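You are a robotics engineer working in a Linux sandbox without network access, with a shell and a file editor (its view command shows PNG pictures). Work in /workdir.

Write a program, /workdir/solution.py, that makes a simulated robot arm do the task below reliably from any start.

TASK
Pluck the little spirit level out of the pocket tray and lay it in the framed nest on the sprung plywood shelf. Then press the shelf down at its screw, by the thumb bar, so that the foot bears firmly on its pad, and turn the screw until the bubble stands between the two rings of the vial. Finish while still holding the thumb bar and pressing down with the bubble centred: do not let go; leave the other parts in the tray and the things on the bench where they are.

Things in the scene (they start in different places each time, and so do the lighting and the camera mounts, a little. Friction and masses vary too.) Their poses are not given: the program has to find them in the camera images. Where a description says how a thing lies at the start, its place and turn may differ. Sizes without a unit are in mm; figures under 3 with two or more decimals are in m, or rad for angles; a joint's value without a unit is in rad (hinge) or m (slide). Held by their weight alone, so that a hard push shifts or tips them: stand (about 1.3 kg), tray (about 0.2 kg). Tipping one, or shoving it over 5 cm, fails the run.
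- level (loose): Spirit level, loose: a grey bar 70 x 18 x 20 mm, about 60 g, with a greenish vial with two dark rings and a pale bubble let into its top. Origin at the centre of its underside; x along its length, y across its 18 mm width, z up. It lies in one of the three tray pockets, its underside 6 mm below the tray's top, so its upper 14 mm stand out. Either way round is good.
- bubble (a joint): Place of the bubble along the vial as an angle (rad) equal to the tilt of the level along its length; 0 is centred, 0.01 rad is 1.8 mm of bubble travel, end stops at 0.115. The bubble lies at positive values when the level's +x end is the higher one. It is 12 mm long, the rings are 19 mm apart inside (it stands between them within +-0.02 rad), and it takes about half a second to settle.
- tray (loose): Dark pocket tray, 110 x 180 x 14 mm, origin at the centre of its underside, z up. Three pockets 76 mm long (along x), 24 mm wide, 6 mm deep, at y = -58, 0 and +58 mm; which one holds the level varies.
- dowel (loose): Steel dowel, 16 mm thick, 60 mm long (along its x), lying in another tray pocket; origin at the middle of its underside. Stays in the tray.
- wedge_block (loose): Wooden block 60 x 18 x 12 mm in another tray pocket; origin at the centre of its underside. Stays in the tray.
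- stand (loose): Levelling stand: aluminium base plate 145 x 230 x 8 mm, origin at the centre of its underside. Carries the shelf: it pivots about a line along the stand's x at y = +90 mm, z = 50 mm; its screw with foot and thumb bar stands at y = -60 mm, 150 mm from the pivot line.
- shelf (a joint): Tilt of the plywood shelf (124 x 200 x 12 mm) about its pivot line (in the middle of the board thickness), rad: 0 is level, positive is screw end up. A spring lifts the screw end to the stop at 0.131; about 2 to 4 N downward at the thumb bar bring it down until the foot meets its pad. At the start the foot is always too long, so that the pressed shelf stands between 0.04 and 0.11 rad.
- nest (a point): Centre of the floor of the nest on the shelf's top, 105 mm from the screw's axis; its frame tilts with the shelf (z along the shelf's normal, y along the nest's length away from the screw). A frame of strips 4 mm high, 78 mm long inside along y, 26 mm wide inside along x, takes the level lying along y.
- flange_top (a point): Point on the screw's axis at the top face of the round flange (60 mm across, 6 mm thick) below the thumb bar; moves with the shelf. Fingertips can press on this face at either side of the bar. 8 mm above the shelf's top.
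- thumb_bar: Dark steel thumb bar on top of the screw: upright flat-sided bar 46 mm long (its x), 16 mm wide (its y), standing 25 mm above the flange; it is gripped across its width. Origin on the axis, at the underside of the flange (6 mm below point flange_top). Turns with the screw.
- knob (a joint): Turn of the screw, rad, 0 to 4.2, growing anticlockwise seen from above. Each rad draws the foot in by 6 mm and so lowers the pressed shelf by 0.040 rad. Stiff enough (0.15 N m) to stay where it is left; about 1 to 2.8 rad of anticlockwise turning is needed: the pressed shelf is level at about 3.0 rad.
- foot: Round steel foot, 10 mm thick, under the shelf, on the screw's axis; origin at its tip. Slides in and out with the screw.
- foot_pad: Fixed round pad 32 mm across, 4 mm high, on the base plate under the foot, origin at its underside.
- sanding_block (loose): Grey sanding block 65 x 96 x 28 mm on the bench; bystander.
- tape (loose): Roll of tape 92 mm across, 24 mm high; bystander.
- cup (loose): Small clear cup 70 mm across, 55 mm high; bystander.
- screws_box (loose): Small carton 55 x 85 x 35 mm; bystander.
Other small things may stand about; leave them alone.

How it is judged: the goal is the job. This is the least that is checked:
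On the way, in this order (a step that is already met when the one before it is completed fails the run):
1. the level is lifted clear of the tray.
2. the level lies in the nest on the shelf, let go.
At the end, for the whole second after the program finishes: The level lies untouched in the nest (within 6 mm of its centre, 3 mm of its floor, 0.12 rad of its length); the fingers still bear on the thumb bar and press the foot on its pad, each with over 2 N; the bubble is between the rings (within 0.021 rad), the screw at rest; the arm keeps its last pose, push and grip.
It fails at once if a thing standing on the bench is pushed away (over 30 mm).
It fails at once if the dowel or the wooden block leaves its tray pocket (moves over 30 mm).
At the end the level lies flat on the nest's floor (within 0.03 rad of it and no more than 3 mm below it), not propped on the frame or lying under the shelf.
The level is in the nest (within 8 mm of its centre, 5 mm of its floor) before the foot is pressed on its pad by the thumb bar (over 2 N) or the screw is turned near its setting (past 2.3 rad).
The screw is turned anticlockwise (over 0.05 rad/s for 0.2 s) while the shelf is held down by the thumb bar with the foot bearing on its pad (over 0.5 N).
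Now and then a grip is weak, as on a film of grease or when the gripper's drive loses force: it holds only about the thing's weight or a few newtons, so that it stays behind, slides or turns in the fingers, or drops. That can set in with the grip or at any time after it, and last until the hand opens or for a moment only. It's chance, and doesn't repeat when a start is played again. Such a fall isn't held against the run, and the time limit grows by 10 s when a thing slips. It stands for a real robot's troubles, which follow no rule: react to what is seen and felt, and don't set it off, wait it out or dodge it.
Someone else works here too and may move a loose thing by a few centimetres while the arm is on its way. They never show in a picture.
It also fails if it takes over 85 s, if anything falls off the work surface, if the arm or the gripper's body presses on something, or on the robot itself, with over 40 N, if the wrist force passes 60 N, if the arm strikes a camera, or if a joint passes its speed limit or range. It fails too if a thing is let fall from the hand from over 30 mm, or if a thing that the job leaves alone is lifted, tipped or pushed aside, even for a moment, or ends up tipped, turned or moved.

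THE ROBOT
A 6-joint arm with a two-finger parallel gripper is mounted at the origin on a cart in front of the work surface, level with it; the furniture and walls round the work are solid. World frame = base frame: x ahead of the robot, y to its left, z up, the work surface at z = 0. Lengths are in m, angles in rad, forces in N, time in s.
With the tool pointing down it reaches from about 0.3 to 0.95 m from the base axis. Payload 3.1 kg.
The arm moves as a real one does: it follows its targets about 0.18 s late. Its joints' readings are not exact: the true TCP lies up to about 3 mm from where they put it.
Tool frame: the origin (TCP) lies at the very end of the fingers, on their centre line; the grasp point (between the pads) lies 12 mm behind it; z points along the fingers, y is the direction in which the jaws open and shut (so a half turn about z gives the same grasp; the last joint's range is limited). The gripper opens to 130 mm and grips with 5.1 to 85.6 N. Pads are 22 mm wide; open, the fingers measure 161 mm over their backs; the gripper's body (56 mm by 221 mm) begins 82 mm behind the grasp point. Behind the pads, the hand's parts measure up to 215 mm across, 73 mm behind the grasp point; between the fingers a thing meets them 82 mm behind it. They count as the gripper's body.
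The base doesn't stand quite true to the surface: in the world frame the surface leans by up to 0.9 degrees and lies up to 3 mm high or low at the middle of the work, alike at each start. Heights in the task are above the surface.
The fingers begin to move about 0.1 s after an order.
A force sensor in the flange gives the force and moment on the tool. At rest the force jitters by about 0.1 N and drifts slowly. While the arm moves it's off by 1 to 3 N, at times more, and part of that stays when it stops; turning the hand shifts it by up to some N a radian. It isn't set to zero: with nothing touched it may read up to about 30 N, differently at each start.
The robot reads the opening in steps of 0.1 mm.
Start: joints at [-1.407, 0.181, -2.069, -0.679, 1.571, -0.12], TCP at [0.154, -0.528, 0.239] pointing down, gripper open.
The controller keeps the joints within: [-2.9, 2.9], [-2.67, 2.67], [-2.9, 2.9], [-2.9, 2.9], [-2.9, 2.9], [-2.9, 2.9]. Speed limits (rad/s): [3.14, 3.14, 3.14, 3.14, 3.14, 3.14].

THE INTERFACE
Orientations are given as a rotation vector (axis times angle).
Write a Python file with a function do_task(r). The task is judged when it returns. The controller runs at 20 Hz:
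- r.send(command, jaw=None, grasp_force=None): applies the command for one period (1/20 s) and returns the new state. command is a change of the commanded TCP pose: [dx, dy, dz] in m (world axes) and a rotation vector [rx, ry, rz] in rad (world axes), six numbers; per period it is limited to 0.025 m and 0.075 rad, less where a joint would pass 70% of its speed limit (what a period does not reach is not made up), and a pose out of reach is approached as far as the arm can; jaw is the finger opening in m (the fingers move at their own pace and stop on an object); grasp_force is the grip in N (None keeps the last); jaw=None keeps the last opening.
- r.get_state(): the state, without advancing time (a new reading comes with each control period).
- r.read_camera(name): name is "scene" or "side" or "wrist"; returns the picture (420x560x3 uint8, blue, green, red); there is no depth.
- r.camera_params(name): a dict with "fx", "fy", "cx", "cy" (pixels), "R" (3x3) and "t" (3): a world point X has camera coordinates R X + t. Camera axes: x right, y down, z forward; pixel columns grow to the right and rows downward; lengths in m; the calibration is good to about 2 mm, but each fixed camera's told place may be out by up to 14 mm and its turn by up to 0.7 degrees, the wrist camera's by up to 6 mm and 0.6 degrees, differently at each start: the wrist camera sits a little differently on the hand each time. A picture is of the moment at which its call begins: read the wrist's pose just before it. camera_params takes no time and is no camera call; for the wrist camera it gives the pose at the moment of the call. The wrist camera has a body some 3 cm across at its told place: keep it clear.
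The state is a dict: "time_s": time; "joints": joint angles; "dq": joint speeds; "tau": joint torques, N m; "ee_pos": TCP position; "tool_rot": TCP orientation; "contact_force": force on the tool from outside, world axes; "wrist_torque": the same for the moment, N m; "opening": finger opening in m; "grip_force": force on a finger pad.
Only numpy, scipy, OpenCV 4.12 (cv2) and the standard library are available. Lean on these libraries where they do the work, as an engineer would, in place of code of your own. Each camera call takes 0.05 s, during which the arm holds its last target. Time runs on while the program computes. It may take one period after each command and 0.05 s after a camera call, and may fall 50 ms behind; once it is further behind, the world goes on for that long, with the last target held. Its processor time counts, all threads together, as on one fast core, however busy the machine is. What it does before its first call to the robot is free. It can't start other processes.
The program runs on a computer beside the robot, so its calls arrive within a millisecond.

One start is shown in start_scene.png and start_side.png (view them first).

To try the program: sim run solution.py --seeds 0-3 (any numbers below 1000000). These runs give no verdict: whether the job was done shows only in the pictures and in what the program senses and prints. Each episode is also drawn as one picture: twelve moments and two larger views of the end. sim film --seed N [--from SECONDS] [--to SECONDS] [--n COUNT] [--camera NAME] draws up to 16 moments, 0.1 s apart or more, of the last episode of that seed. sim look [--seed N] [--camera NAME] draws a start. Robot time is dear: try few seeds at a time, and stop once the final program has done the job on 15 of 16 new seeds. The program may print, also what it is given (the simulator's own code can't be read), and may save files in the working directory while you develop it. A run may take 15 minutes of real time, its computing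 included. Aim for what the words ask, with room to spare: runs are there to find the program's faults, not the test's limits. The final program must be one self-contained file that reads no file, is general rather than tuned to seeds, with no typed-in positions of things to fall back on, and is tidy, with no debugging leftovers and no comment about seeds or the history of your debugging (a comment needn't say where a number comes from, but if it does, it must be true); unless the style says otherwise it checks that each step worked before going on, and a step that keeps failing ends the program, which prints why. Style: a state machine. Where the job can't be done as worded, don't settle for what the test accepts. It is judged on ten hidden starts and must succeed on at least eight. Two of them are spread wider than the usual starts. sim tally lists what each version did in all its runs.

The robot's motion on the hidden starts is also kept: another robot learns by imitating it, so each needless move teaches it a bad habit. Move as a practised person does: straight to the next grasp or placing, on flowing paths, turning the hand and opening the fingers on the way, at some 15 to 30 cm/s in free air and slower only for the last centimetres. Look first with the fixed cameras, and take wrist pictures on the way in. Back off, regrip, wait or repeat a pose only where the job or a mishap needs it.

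View /workdir/start_scene.png

View /workdir/start_side.png

```bash
cd /workdir; ls -la; sim --help; sim run --help; sim look --help; sim film --help; nproc; python3 -V
```

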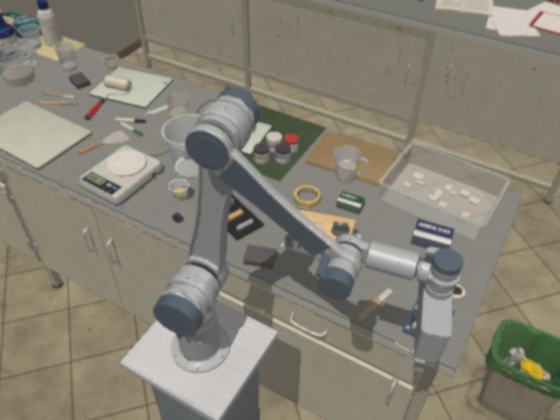

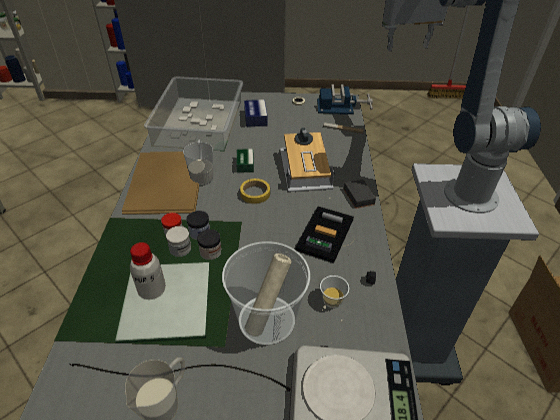

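```text
total 732
drwxr-xr-x  3 agent agent   4096 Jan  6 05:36 .
drwxr-xr-x 23 root  root    4096 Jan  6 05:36 ..
drwxr-xr-x  2 agent agent   4096 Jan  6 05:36 pics
-rw-r--r--  1 agent agent 325128 Jan  1  1970 start_scene.png
-rw-r--r--  1 agent agent 408646 Jan  1  1970 start_side.png
usage: sim [-h] {run,look,film,tally} ...

positional arguments:
  {run,look,film,tally}

options:
  -h, --help            show this help message and exit
usage: sim run [-h] [--seeds SEEDS] [--film] program

positional arguments:
  program

options:
  -h, --help     show this help message and exit
  --seeds SEEDS
  --film
usage: sim look [-h] [--seed SEED] [--camera CAMERA]

options:
  -h, --help       show this help message and exit
  --seed SEED
  --camera CAMERA
usage: sim film [-h] [--seed SEED] [--from START] [--to STOP] [--n N]
                [--camera CAMERA]

options:
  -h, --help       show this help message and exit
  --seed SEED
  --from START
  --to STOP
  --n N
  --camera CAMERA
4
Python 3.13.15
```

```bash
cd /workdir; mkdir -p d; cat > probe.py <<'E'
import numpy as np, cv2, pickle, time, os
def do_task(r):
    s=r.get_state()
    out={'s':s}
    for c in ('scene','side','wrist'):
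        out[c]=(r.read_camera(c), r.camera_params(c))
    n=len([f for f in os.listdir('d') if f.startswith('p')])
    pickle.dump(out,open(f'd/p{n}.pkl','wb'))
    print(n,s)
    for c in ('scene','side','wrist'): print(c,out[c][1])
E
sim run probe.py --seeds 0-1; ls d pics; sim tally
```

```text
seed 0: ran (1.45 s)
  peaks (forces smoothed over 0.04 s; joint_speed as a share of its limit): {'wrist_N': 0.02, 'joint_speed': 0.0}
  printed:
    0 {'time_s': 0.0, 'joints': array([-1.4056223 ,  0.18480263, -2.06937239, -0.67674237,  1.5715275 ,
           -0.12010497]), 'dq': array([ 0.00150521, -0.00083096, -0.00207403, -0.00130266, -0.00257694,
           -0.00021308]), 'tau': array([-1.16501764e-01, -2.16490920e+01,  1.86265356e+01, -4.45834678e+00,
            2.54403924e-01,  7.50013231e-03]), 'ee_pos': array([ 0.15487058, -0.52707563,  0.23580327]), 'tool_rot': array([-2.51057121,  1.88002235,  0.00673074]), 'contact_force': array([  6.12722773,  11.69244104, -19.57947389]), 'wrist_torque': array([ 0.39471496, -0.01753563,  0.11389809]), 'grip_force': 0.0, 'opening': 0.130424}
    scene {'fx': 545.2069548215719, 'fy': 545.2069548215719, 'cx': 274.5290195463824, 'cy': 206.74247278585204, 'R': array([[ 0.45884555, -0.88764569, -0.03931785],
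           [-0.62656334, -0.2918762 , -0.72265252],
           [ 0.62998345,  0.35622102, -0.69009234]]), 't': array([-0.19928012,  0.38593962,  1.47002088])}
    side {'fx': 443.899820843581, 'fy': 443.899820843581, 'cx': 277.52674730713096, 'cy': 209.06370920150388, 'R': array([[-0.99989744, -0.01297723, -0.00605813],
           [-0.00412981,  0.6663016 , -0.74567092],
           [ 0.01371329, -0.74556943, -0.66628686]]), 't': array([ 0.59138221, -0.05644945,  1.3741179 ])}
    wrist {'fx': 388.1343812092985, 'fy': 388.1343812092985, 'cx': 274.8567191482159, 'cy': 204.65453380378312, 'R': array([[-0.95961368, -0.28131817, -0.00129425],
           [-0.27151964,  0.92496617,  0.2659223 ],
           [-0.07361164,  0.25553409, -0.9639936 ]]), 't': array([0.01191127, 0.49559445, 0.56477014])}
seed 1: ran (1.45 s)
  peaks (forces smoothed over 0.04 s; joint_speed as a share of its limit): {'wrist_N': 0.02, 'joint_speed': 0.0}
  printed:
    1 {'time_s': 0.0, 'joints': array([-1.40561076,  0.18481321, -2.06938849, -0.67675386,  1.57153076,
           -0.12007444]), 'dq': array([-0.00050748,  0.00058784, -0.00164475, -0.00021246,  0.00302374,
            0.00232648]), 'tau': array([-1.12445903e-01, -2.16736178e+01,  1.86357925e+01, -4.45556921e+00,
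            2.75071691e-01,  1.74358832e-02]), 'ee_pos': array([ 0.15487667, -0.52706904,  0.23579227]), 'tool_rot': array([-2.51054311,  1.88003854,  0.00674456]), 'contact_force': array([  1.71796594, -11.20670073,  -5.05044979]), 'wrist_torque': array([ 0.03397311, -0.00398488,  0.03255838]), 'grip_force': 0.0, 'opening': 0.130424}
    scene {'fx': 545.2069548215719, 'fy': 545.2069548215719, 'cx': 274.5290195463824, 'cy': 206.74247278585204, 'R': array([[ 0.47968712, -0.8773185 , -0.01457791],
           [-0.60351529, -0.31783001, -0.73126834],
           [ 0.63692195,  0.35957799, -0.68193409]]), 't': array([-0.20392277,  0.41041406,  1.44241142])}
    side {'fx': 443.899820843581, 'fy': 443.899820843581, 'cx': 277.52674730713096, 'cy': 209.06370920150388, 'R': array([[-0.9999631 ,  0.00706134, -0.00489229],
           [ 0.00836952,  0.67246792, -0.74007895],
           [-0.00193604, -0.74009258, -0.67250221]]), 't': array([ 0.58681045, -0.05993709,  1.4018902 ])}
    wrist {'fx': 388.1343812092985, 'fy': 388.1343812092985, 'cx': 274.8567191482159, 'cy': 204.65453380378312, 'R': array([[-0.95961368, -0.28131817, -0.00129425],
           [-0.27151964,  0.92496617,  0.2659223 ],
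           [-0.07361164,  0.25553409, -0.9639936 ]]), 't': array([0.01191501, 0.49559397, 0.56477355])}
2 run
d:
p0.pkl
p1.pkl

pics:
version 1, probe.py: 2 runs, on seeds 0-1; peak wrist force 0 N, highest fall 0 mm, largest shift of a thing to be left alone 0 mm
The program as it stands hasn't run.
```

```bash
cd /workdir; for s in 2 3 4 5 6 7; do sim look --seed $s --camera side; sim look --seed $s --camera scene; done; ls pics; python3 -c "
import pickle,cv2,numpy as np
from scipy.spatial.transform import Rotation as R
for n in (0,1):
  o=pickle.load(open(f'd/p{n}.pkl','rb'))
  cv2.imwrite(f'd/a{n}.png',np.hstack([o[c][0] for c in ('scene','side','wrist')]))
  for c in ('scene','side','wrist'):
    p=o[c][1]; print(c,-p['R'].T@p['t'])
  T=R.from_rotvec(o['s']['tool_rot']).as_matrix(); print(T)
  print(T.T@(-p['R'].T@p['t']-o['s']['ee_pos']), T.T@p['R'].T)
"
```

View /workdir/d/a0.png

```text
picture: /workdir/pics/look_1.png
picture: /workdir/pics/look_2.png
picture: /workdir/pics/look_3.png
picture: /workdir/pics/look_4.png
picture: /workdir/pics/look_5.png
picture: /workdir/pics/look_6.png
picture: /workdir/pics/look_7.png
picture: /workdir/pics/look_8.png
picture: /workdir/pics/look_9.png
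picture: /workdir/pics/look_10.png
picture: /workdir/pics/look_11.png
picture: /workdir/pics/look_12.png
look_1.png
look_10.png
look_11.png
look_12.png
look_2.png
look_3.png
look_4.png
look_5.png
look_6.png
look_7.png
look_8.png
look_9.png
scene [-0.59283441 -0.58789588  1.28551513]
side [0.57224476 1.06978715 0.87704665]
wrist [ 0.1875675  -0.59937526  0.4126606 ]
[[ 2.81421652e-01 -9.59584137e-01 -3.69940729e-04]
 [-9.59562188e-01 -2.81417785e-01  6.66617594e-03]
 [-6.50086459e-03 -1.52102511e-03 -9.99977712e-01]]
[ 0.07742789 -0.01129805 -0.17734745] [[-1.05370201e-04 -9.65702793e-01 -2.59649967e-01]
 [ 9.99999969e-01 -1.60462902e-04  1.90985097e-04]
 [-2.26099029e-04 -2.59649939e-01  9.65702779e-01]]
scene [-0.5731932  -0.56712271  1.28077955]
side [0.59000455 1.07369065 0.90128692]
wrist [ 0.18757121 -0.59937464  0.41266402]
[[ 2.81403414e-01 -9.59589486e-01 -3.69298458e-04]
 [-9.59567437e-01 -2.81399520e-01  6.68168722e-03]
 [-6.51559722e-03 -1.52588282e-03 -9.99977609e-01]]
[ 0.07743003 -0.01129646 -0.17736298] [[-8.63734293e-05 -9.65706613e-01 -2.59635763e-01]
 [ 9.99999970e-01 -1.43407789e-04  2.00728986e-04]
 [-2.31079100e-04 -2.59635738e-01  9.65706596e-01]]
```

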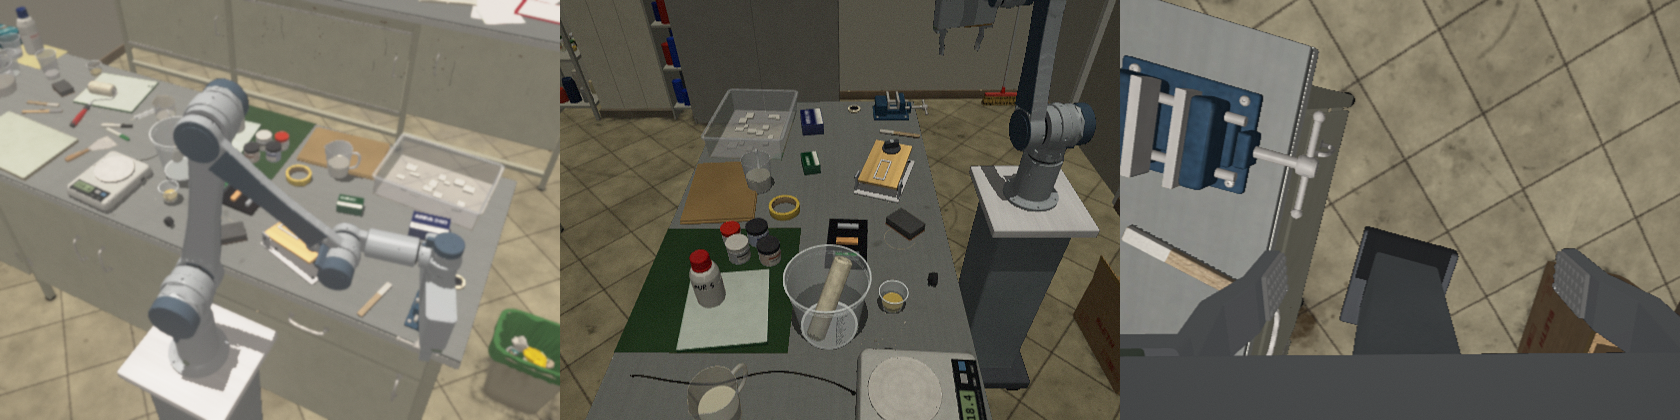

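```bash
cd /workdir; python3 -c "
import cv2,numpy as np
I=[cv2.imread(f'pics/look_{i}.png') for i in range(1,13)]
print(I[0].shape)
S=[cv2.resize(i[90:330,180:440],None,fx=2.4,fy=2.4,interpolation=cv2.INTER_CUBIC) for i in I[0::2]]
cv2.imwrite('d/m1.png',np.vstack([np.hstack(S[:3]),np.hstack(S[3:])]))
S=[cv2.resize(i[110:350,160:420],None,fx=2.4,fy=2.4,interpolation=cv2.INTER_CUBIC) for i in I[1::2]]
cv2.imwrite('d/m2.png',np.vstack([np.hstack(S[:3]),np.hstack(S[3:])]))
"
```

View /workdir/d/m1.png

View /workdir/d/m2.png

```text
(420, 560, 3)
```

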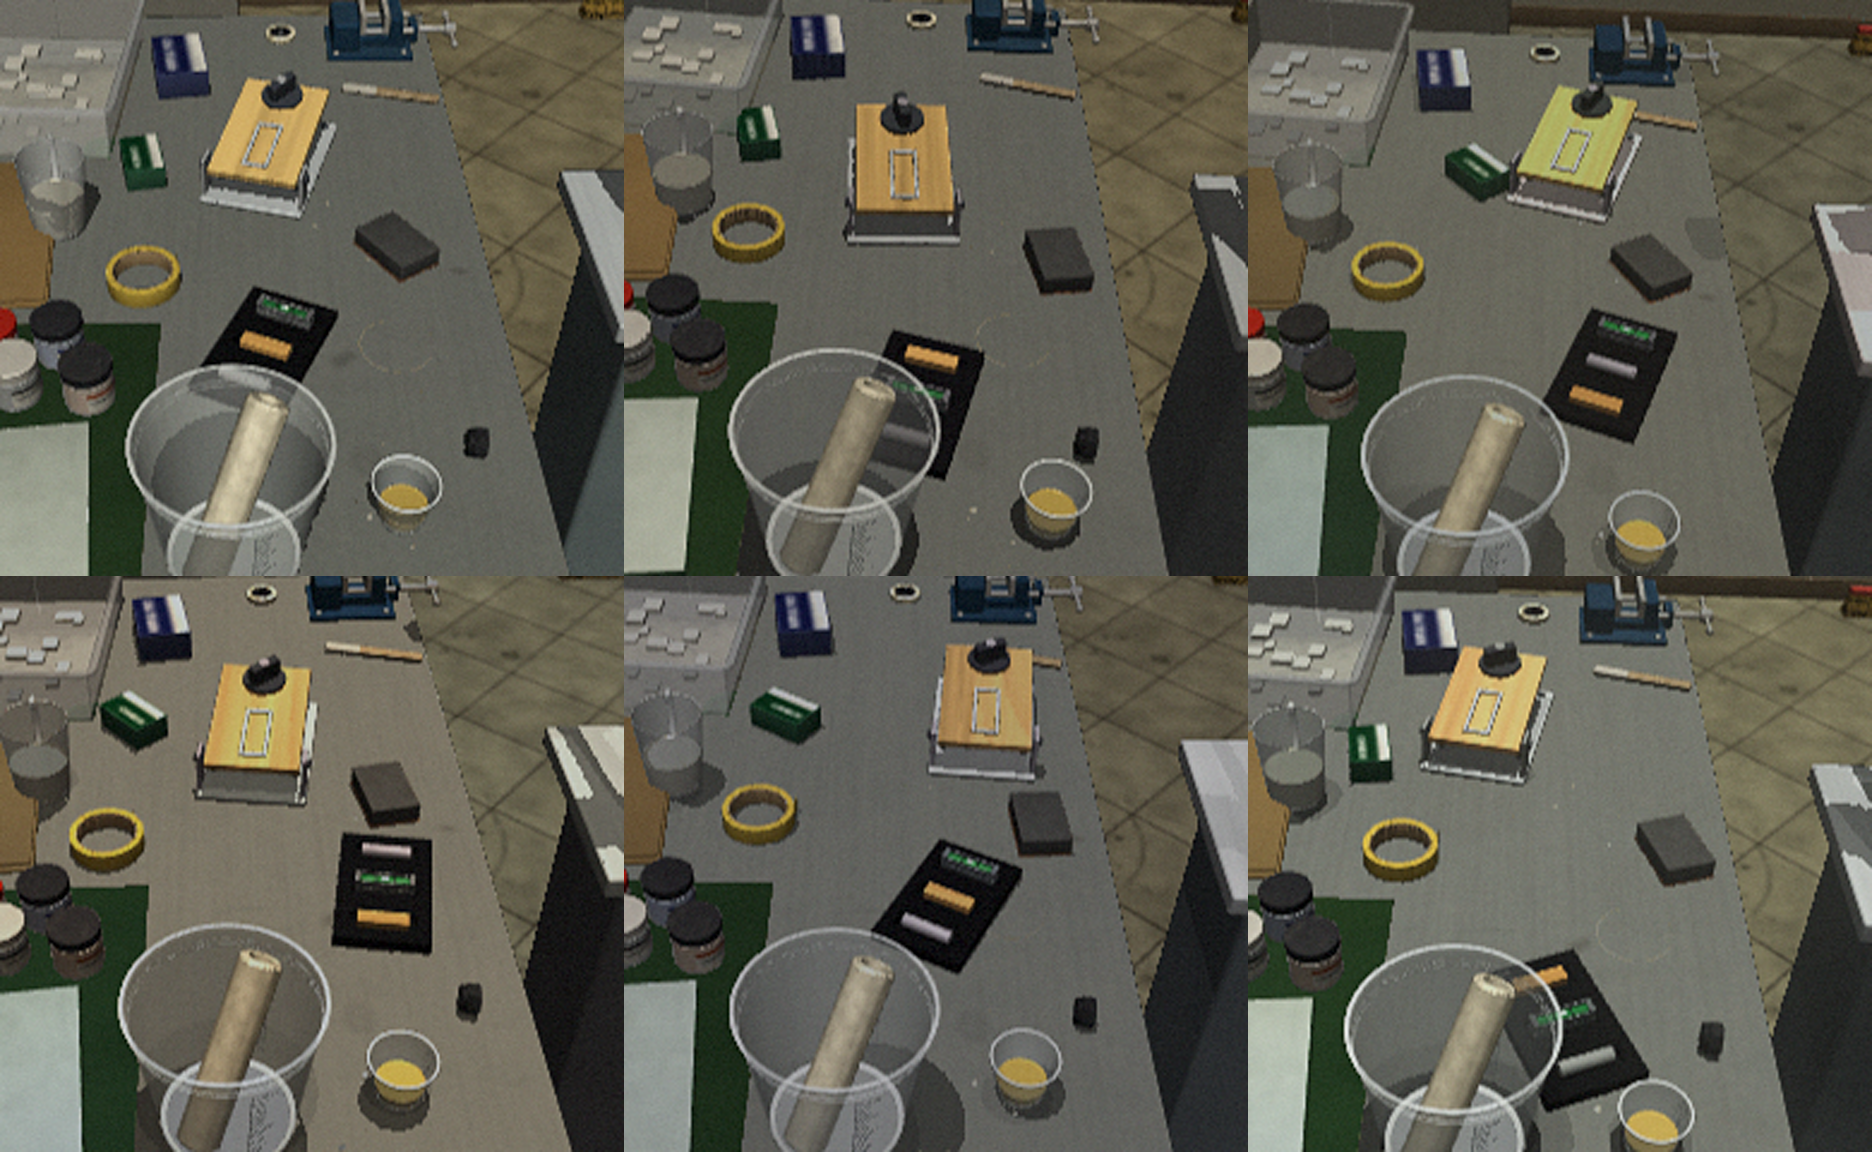

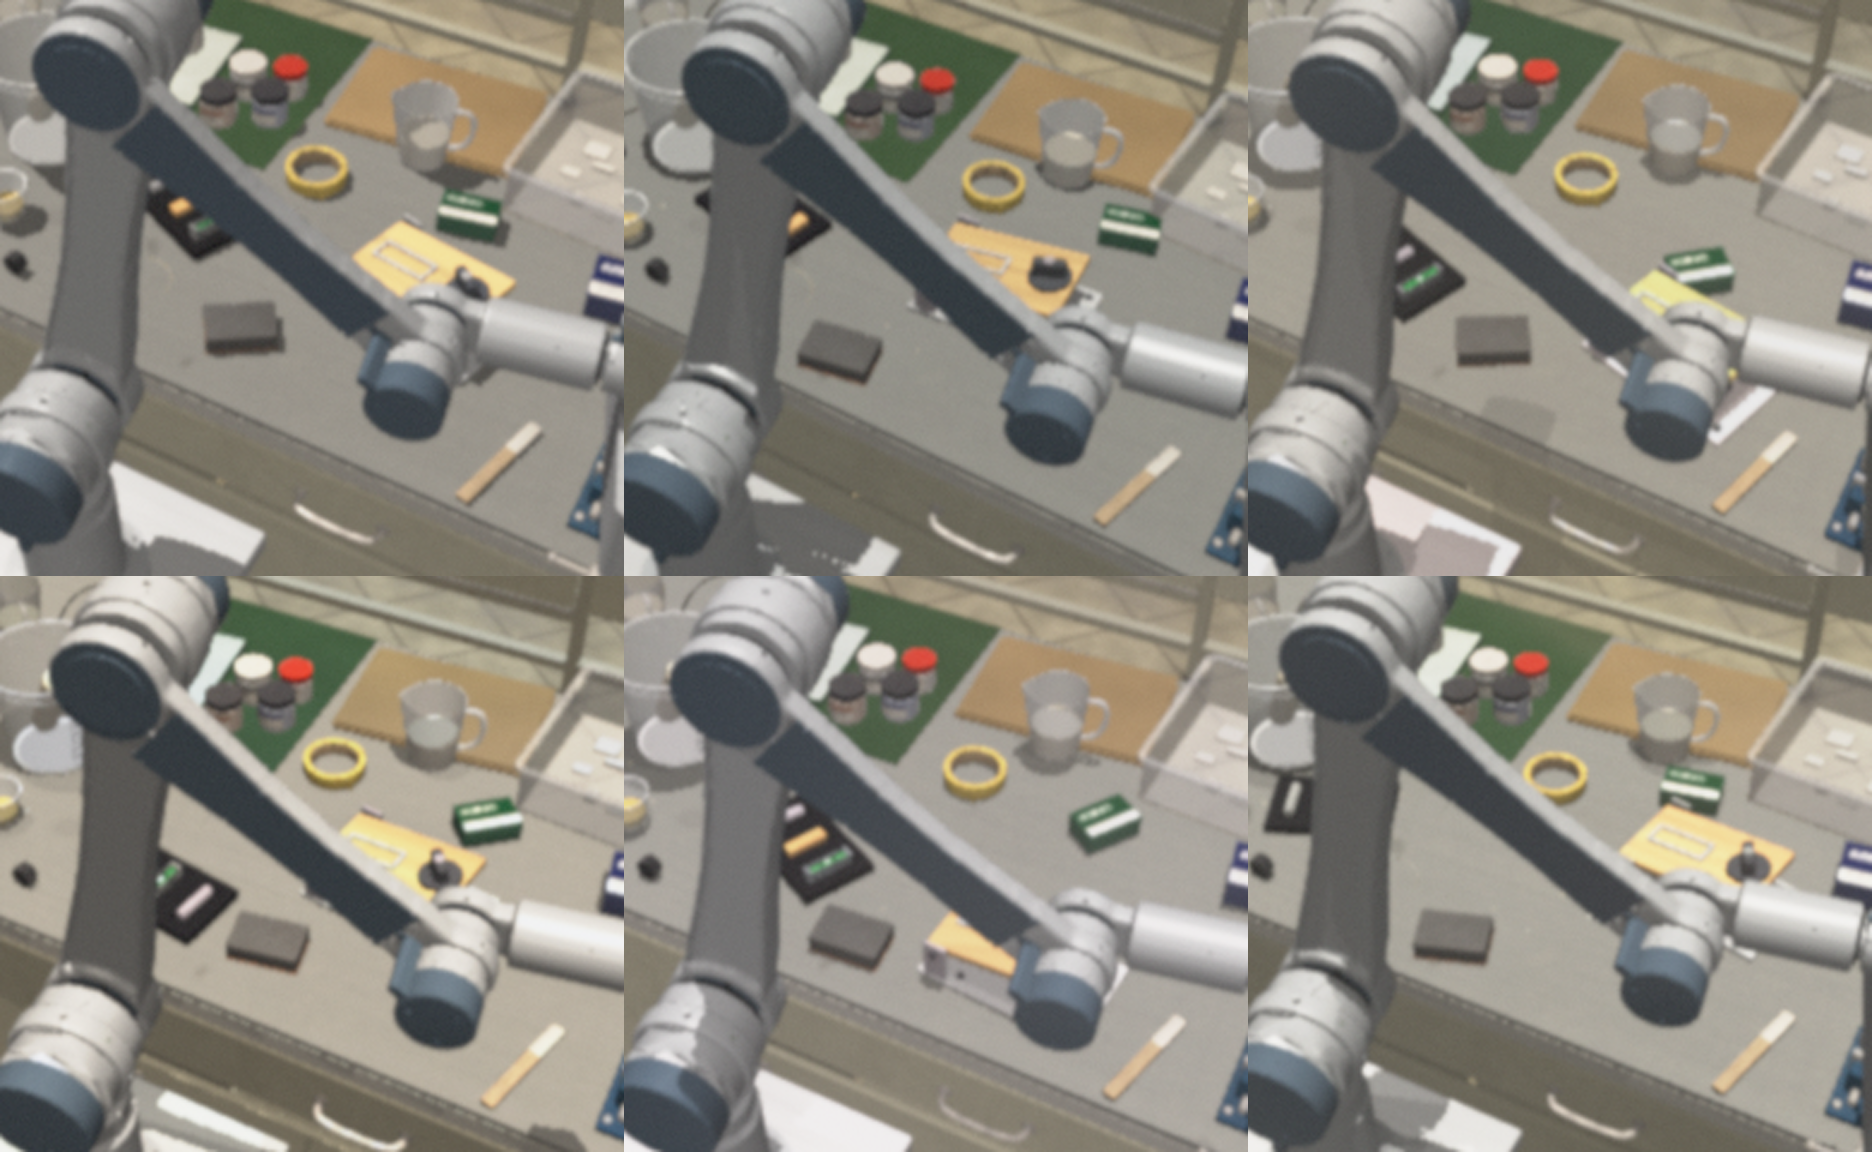

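```bash
cd /workdir; cat > probe.py <<'E'
import numpy as np, cv2, pickle, time, os
from scipy.spatial.transform import Rotation as Ro
def down(psi): return Ro.from_euler('z',psi)*Ro.from_euler('x',np.pi)
def do_task(r):
    log=[];pics=[]
    s=r.get_state(); P=[s['ee_pos'].copy(),Ro.from_rotvec(s['tool_rot'])]
    def snap(c):
        s=r.get_state();p=r.camera_params(c);pics.append((c,s,p,r.read_camera(c)))
    def go(p,psi,T,jaw=None,every=6):
        p0,R0=P; n=int(T*20); w=(down(psi)*R0.inv()).as_rotvec()
        for i in range(1,n+1):
            u=i/n;u=u*u*(3-2*u)
            q=p0+(np.array(p)-p0)*u;R=Ro.from_rotvec(w*u)*R0
            s=r.send(np.r_[q-P[0],(R*P[1].inv()).as_rotvec()],jaw=jaw);P[0]=q;P[1]=R;log.append((s,q,R.as_rotvec()))
            if i%every==0:snap('wrist')
        for i in range(8): log.append((r.send(np.zeros(6)),P[0],P[1].as_rotvec()))
        snap('wrist')
    for c in('side','scene','wrist'):snap(c)
    im,c=pics[0][3],pics[0][2]
    h=cv2.cvtColor(im,cv2.COLOR_BGR2HSV)
    def back(u,v,z):
        d=c['R'].T@np.array([(u-c['cx'])/c['fx'],(v-c['cy'])/c['fy'],1]);o=-c['R'].T@c['t'];return o+d*(z-o[2])/d[2]
    m=((h[...,0]>10)&(h[...,0]<36)&(h[...,1]>100)&(h[...,2]>150)).astype(np.uint8);m[:,:250]=0;m[:,400:]=0
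    n,l,st,ce=cv2.connectedComponentsWithStats(m);S=back(*ce[1+np.argmax(st[1:,4])],0.065)
    m=(h[...,2]<25).astype(np.uint8);m[:,:250]=0;m[:,400:]=0;m[:200]=0
    n,l,st,ce=cv2.connectedComponentsWithStats(m);T=back(*ce[1+np.argmax(st[1:,4])],0.014)
    print(S,T)
    go([S[0]-0.03,S[1],0.24],-0.3,2.2)
    go([T[0]-0.02,T[1],0.2],0,2,jaw=0.05)
    snap('scene');snap('side')
    go([T[0],T[1],0.06],0,1.2,jaw=0.04)
    go([T[0],T[1],0.16],0,1.0,jaw=0.018)
    go([S[0],S[1]+0.02,0.15],-1.57,2.2)
    snap('scene');snap('side')
    go([S[0],S[1]-0.07,0.135],0,2.0,jaw=0.016)
    snap('scene');snap('side')
    n=len([f for f in os.listdir('d') if f.startswith('e')])
    pickle.dump((log,pics),open(f'd/e{n}.pkl','wb'))
E
sim run probe.py --seeds 4; cat > sheet.py <<'E'
import pickle,cv2,numpy as np,sys
def sheet(ims,fn,cols=4,sc=1.0):
    ims=[cv2.resize(i,None,fx=sc,fy=sc,interpolation=cv2.INTER_AREA if sc<1 else cv2.INTER_CUBIC) for i in ims]
    while len(ims)%cols: ims.append(ims[0]*0)
    cv2.imwrite(fn,np.vstack([np.hstack(ims[i:i+cols]) for i in range(0,len(ims),cols)]))
if __name__=='__main__':
    log,pics=pickle.load(open(sys.argv[1],'rb'))[:2]
    idx=eval(sys.argv[2]) if len(sys.argv)>2 else range(len(pics))
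    ims=[]
    for i in idx:
        im=pics[i][3].copy();cv2.putText(im,f"{i} t={pics[i][1]['time_s']:.2f}",(5,412),0,0.6,(0,255,255),2);ims.append(im)
    print(len(pics))
    sheet(ims,'d/s.png',int(sys.argv[3]) if len(sys.argv)>3 else 6,float(sys.argv[4]) if len(sys.argv)>4 else 0.55)
E
python3 sheet.py d/e0.pkl
```

View /workdir/d/s.png

```text
seed 4: ran (16.7 s)
  peaks (forces smoothed over 0.04 s; joint_speed as a share of its limit): {'wrist_N': 3.48, 'joint_speed': 0.39}
  printed:
    [ 0.4953965  -0.17644001  0.065     ] [0.47380744 0.30015218 0.014     ]
seed 4 drawn, picture: /workdir/pics/film_3_4.png
1 run
48
```

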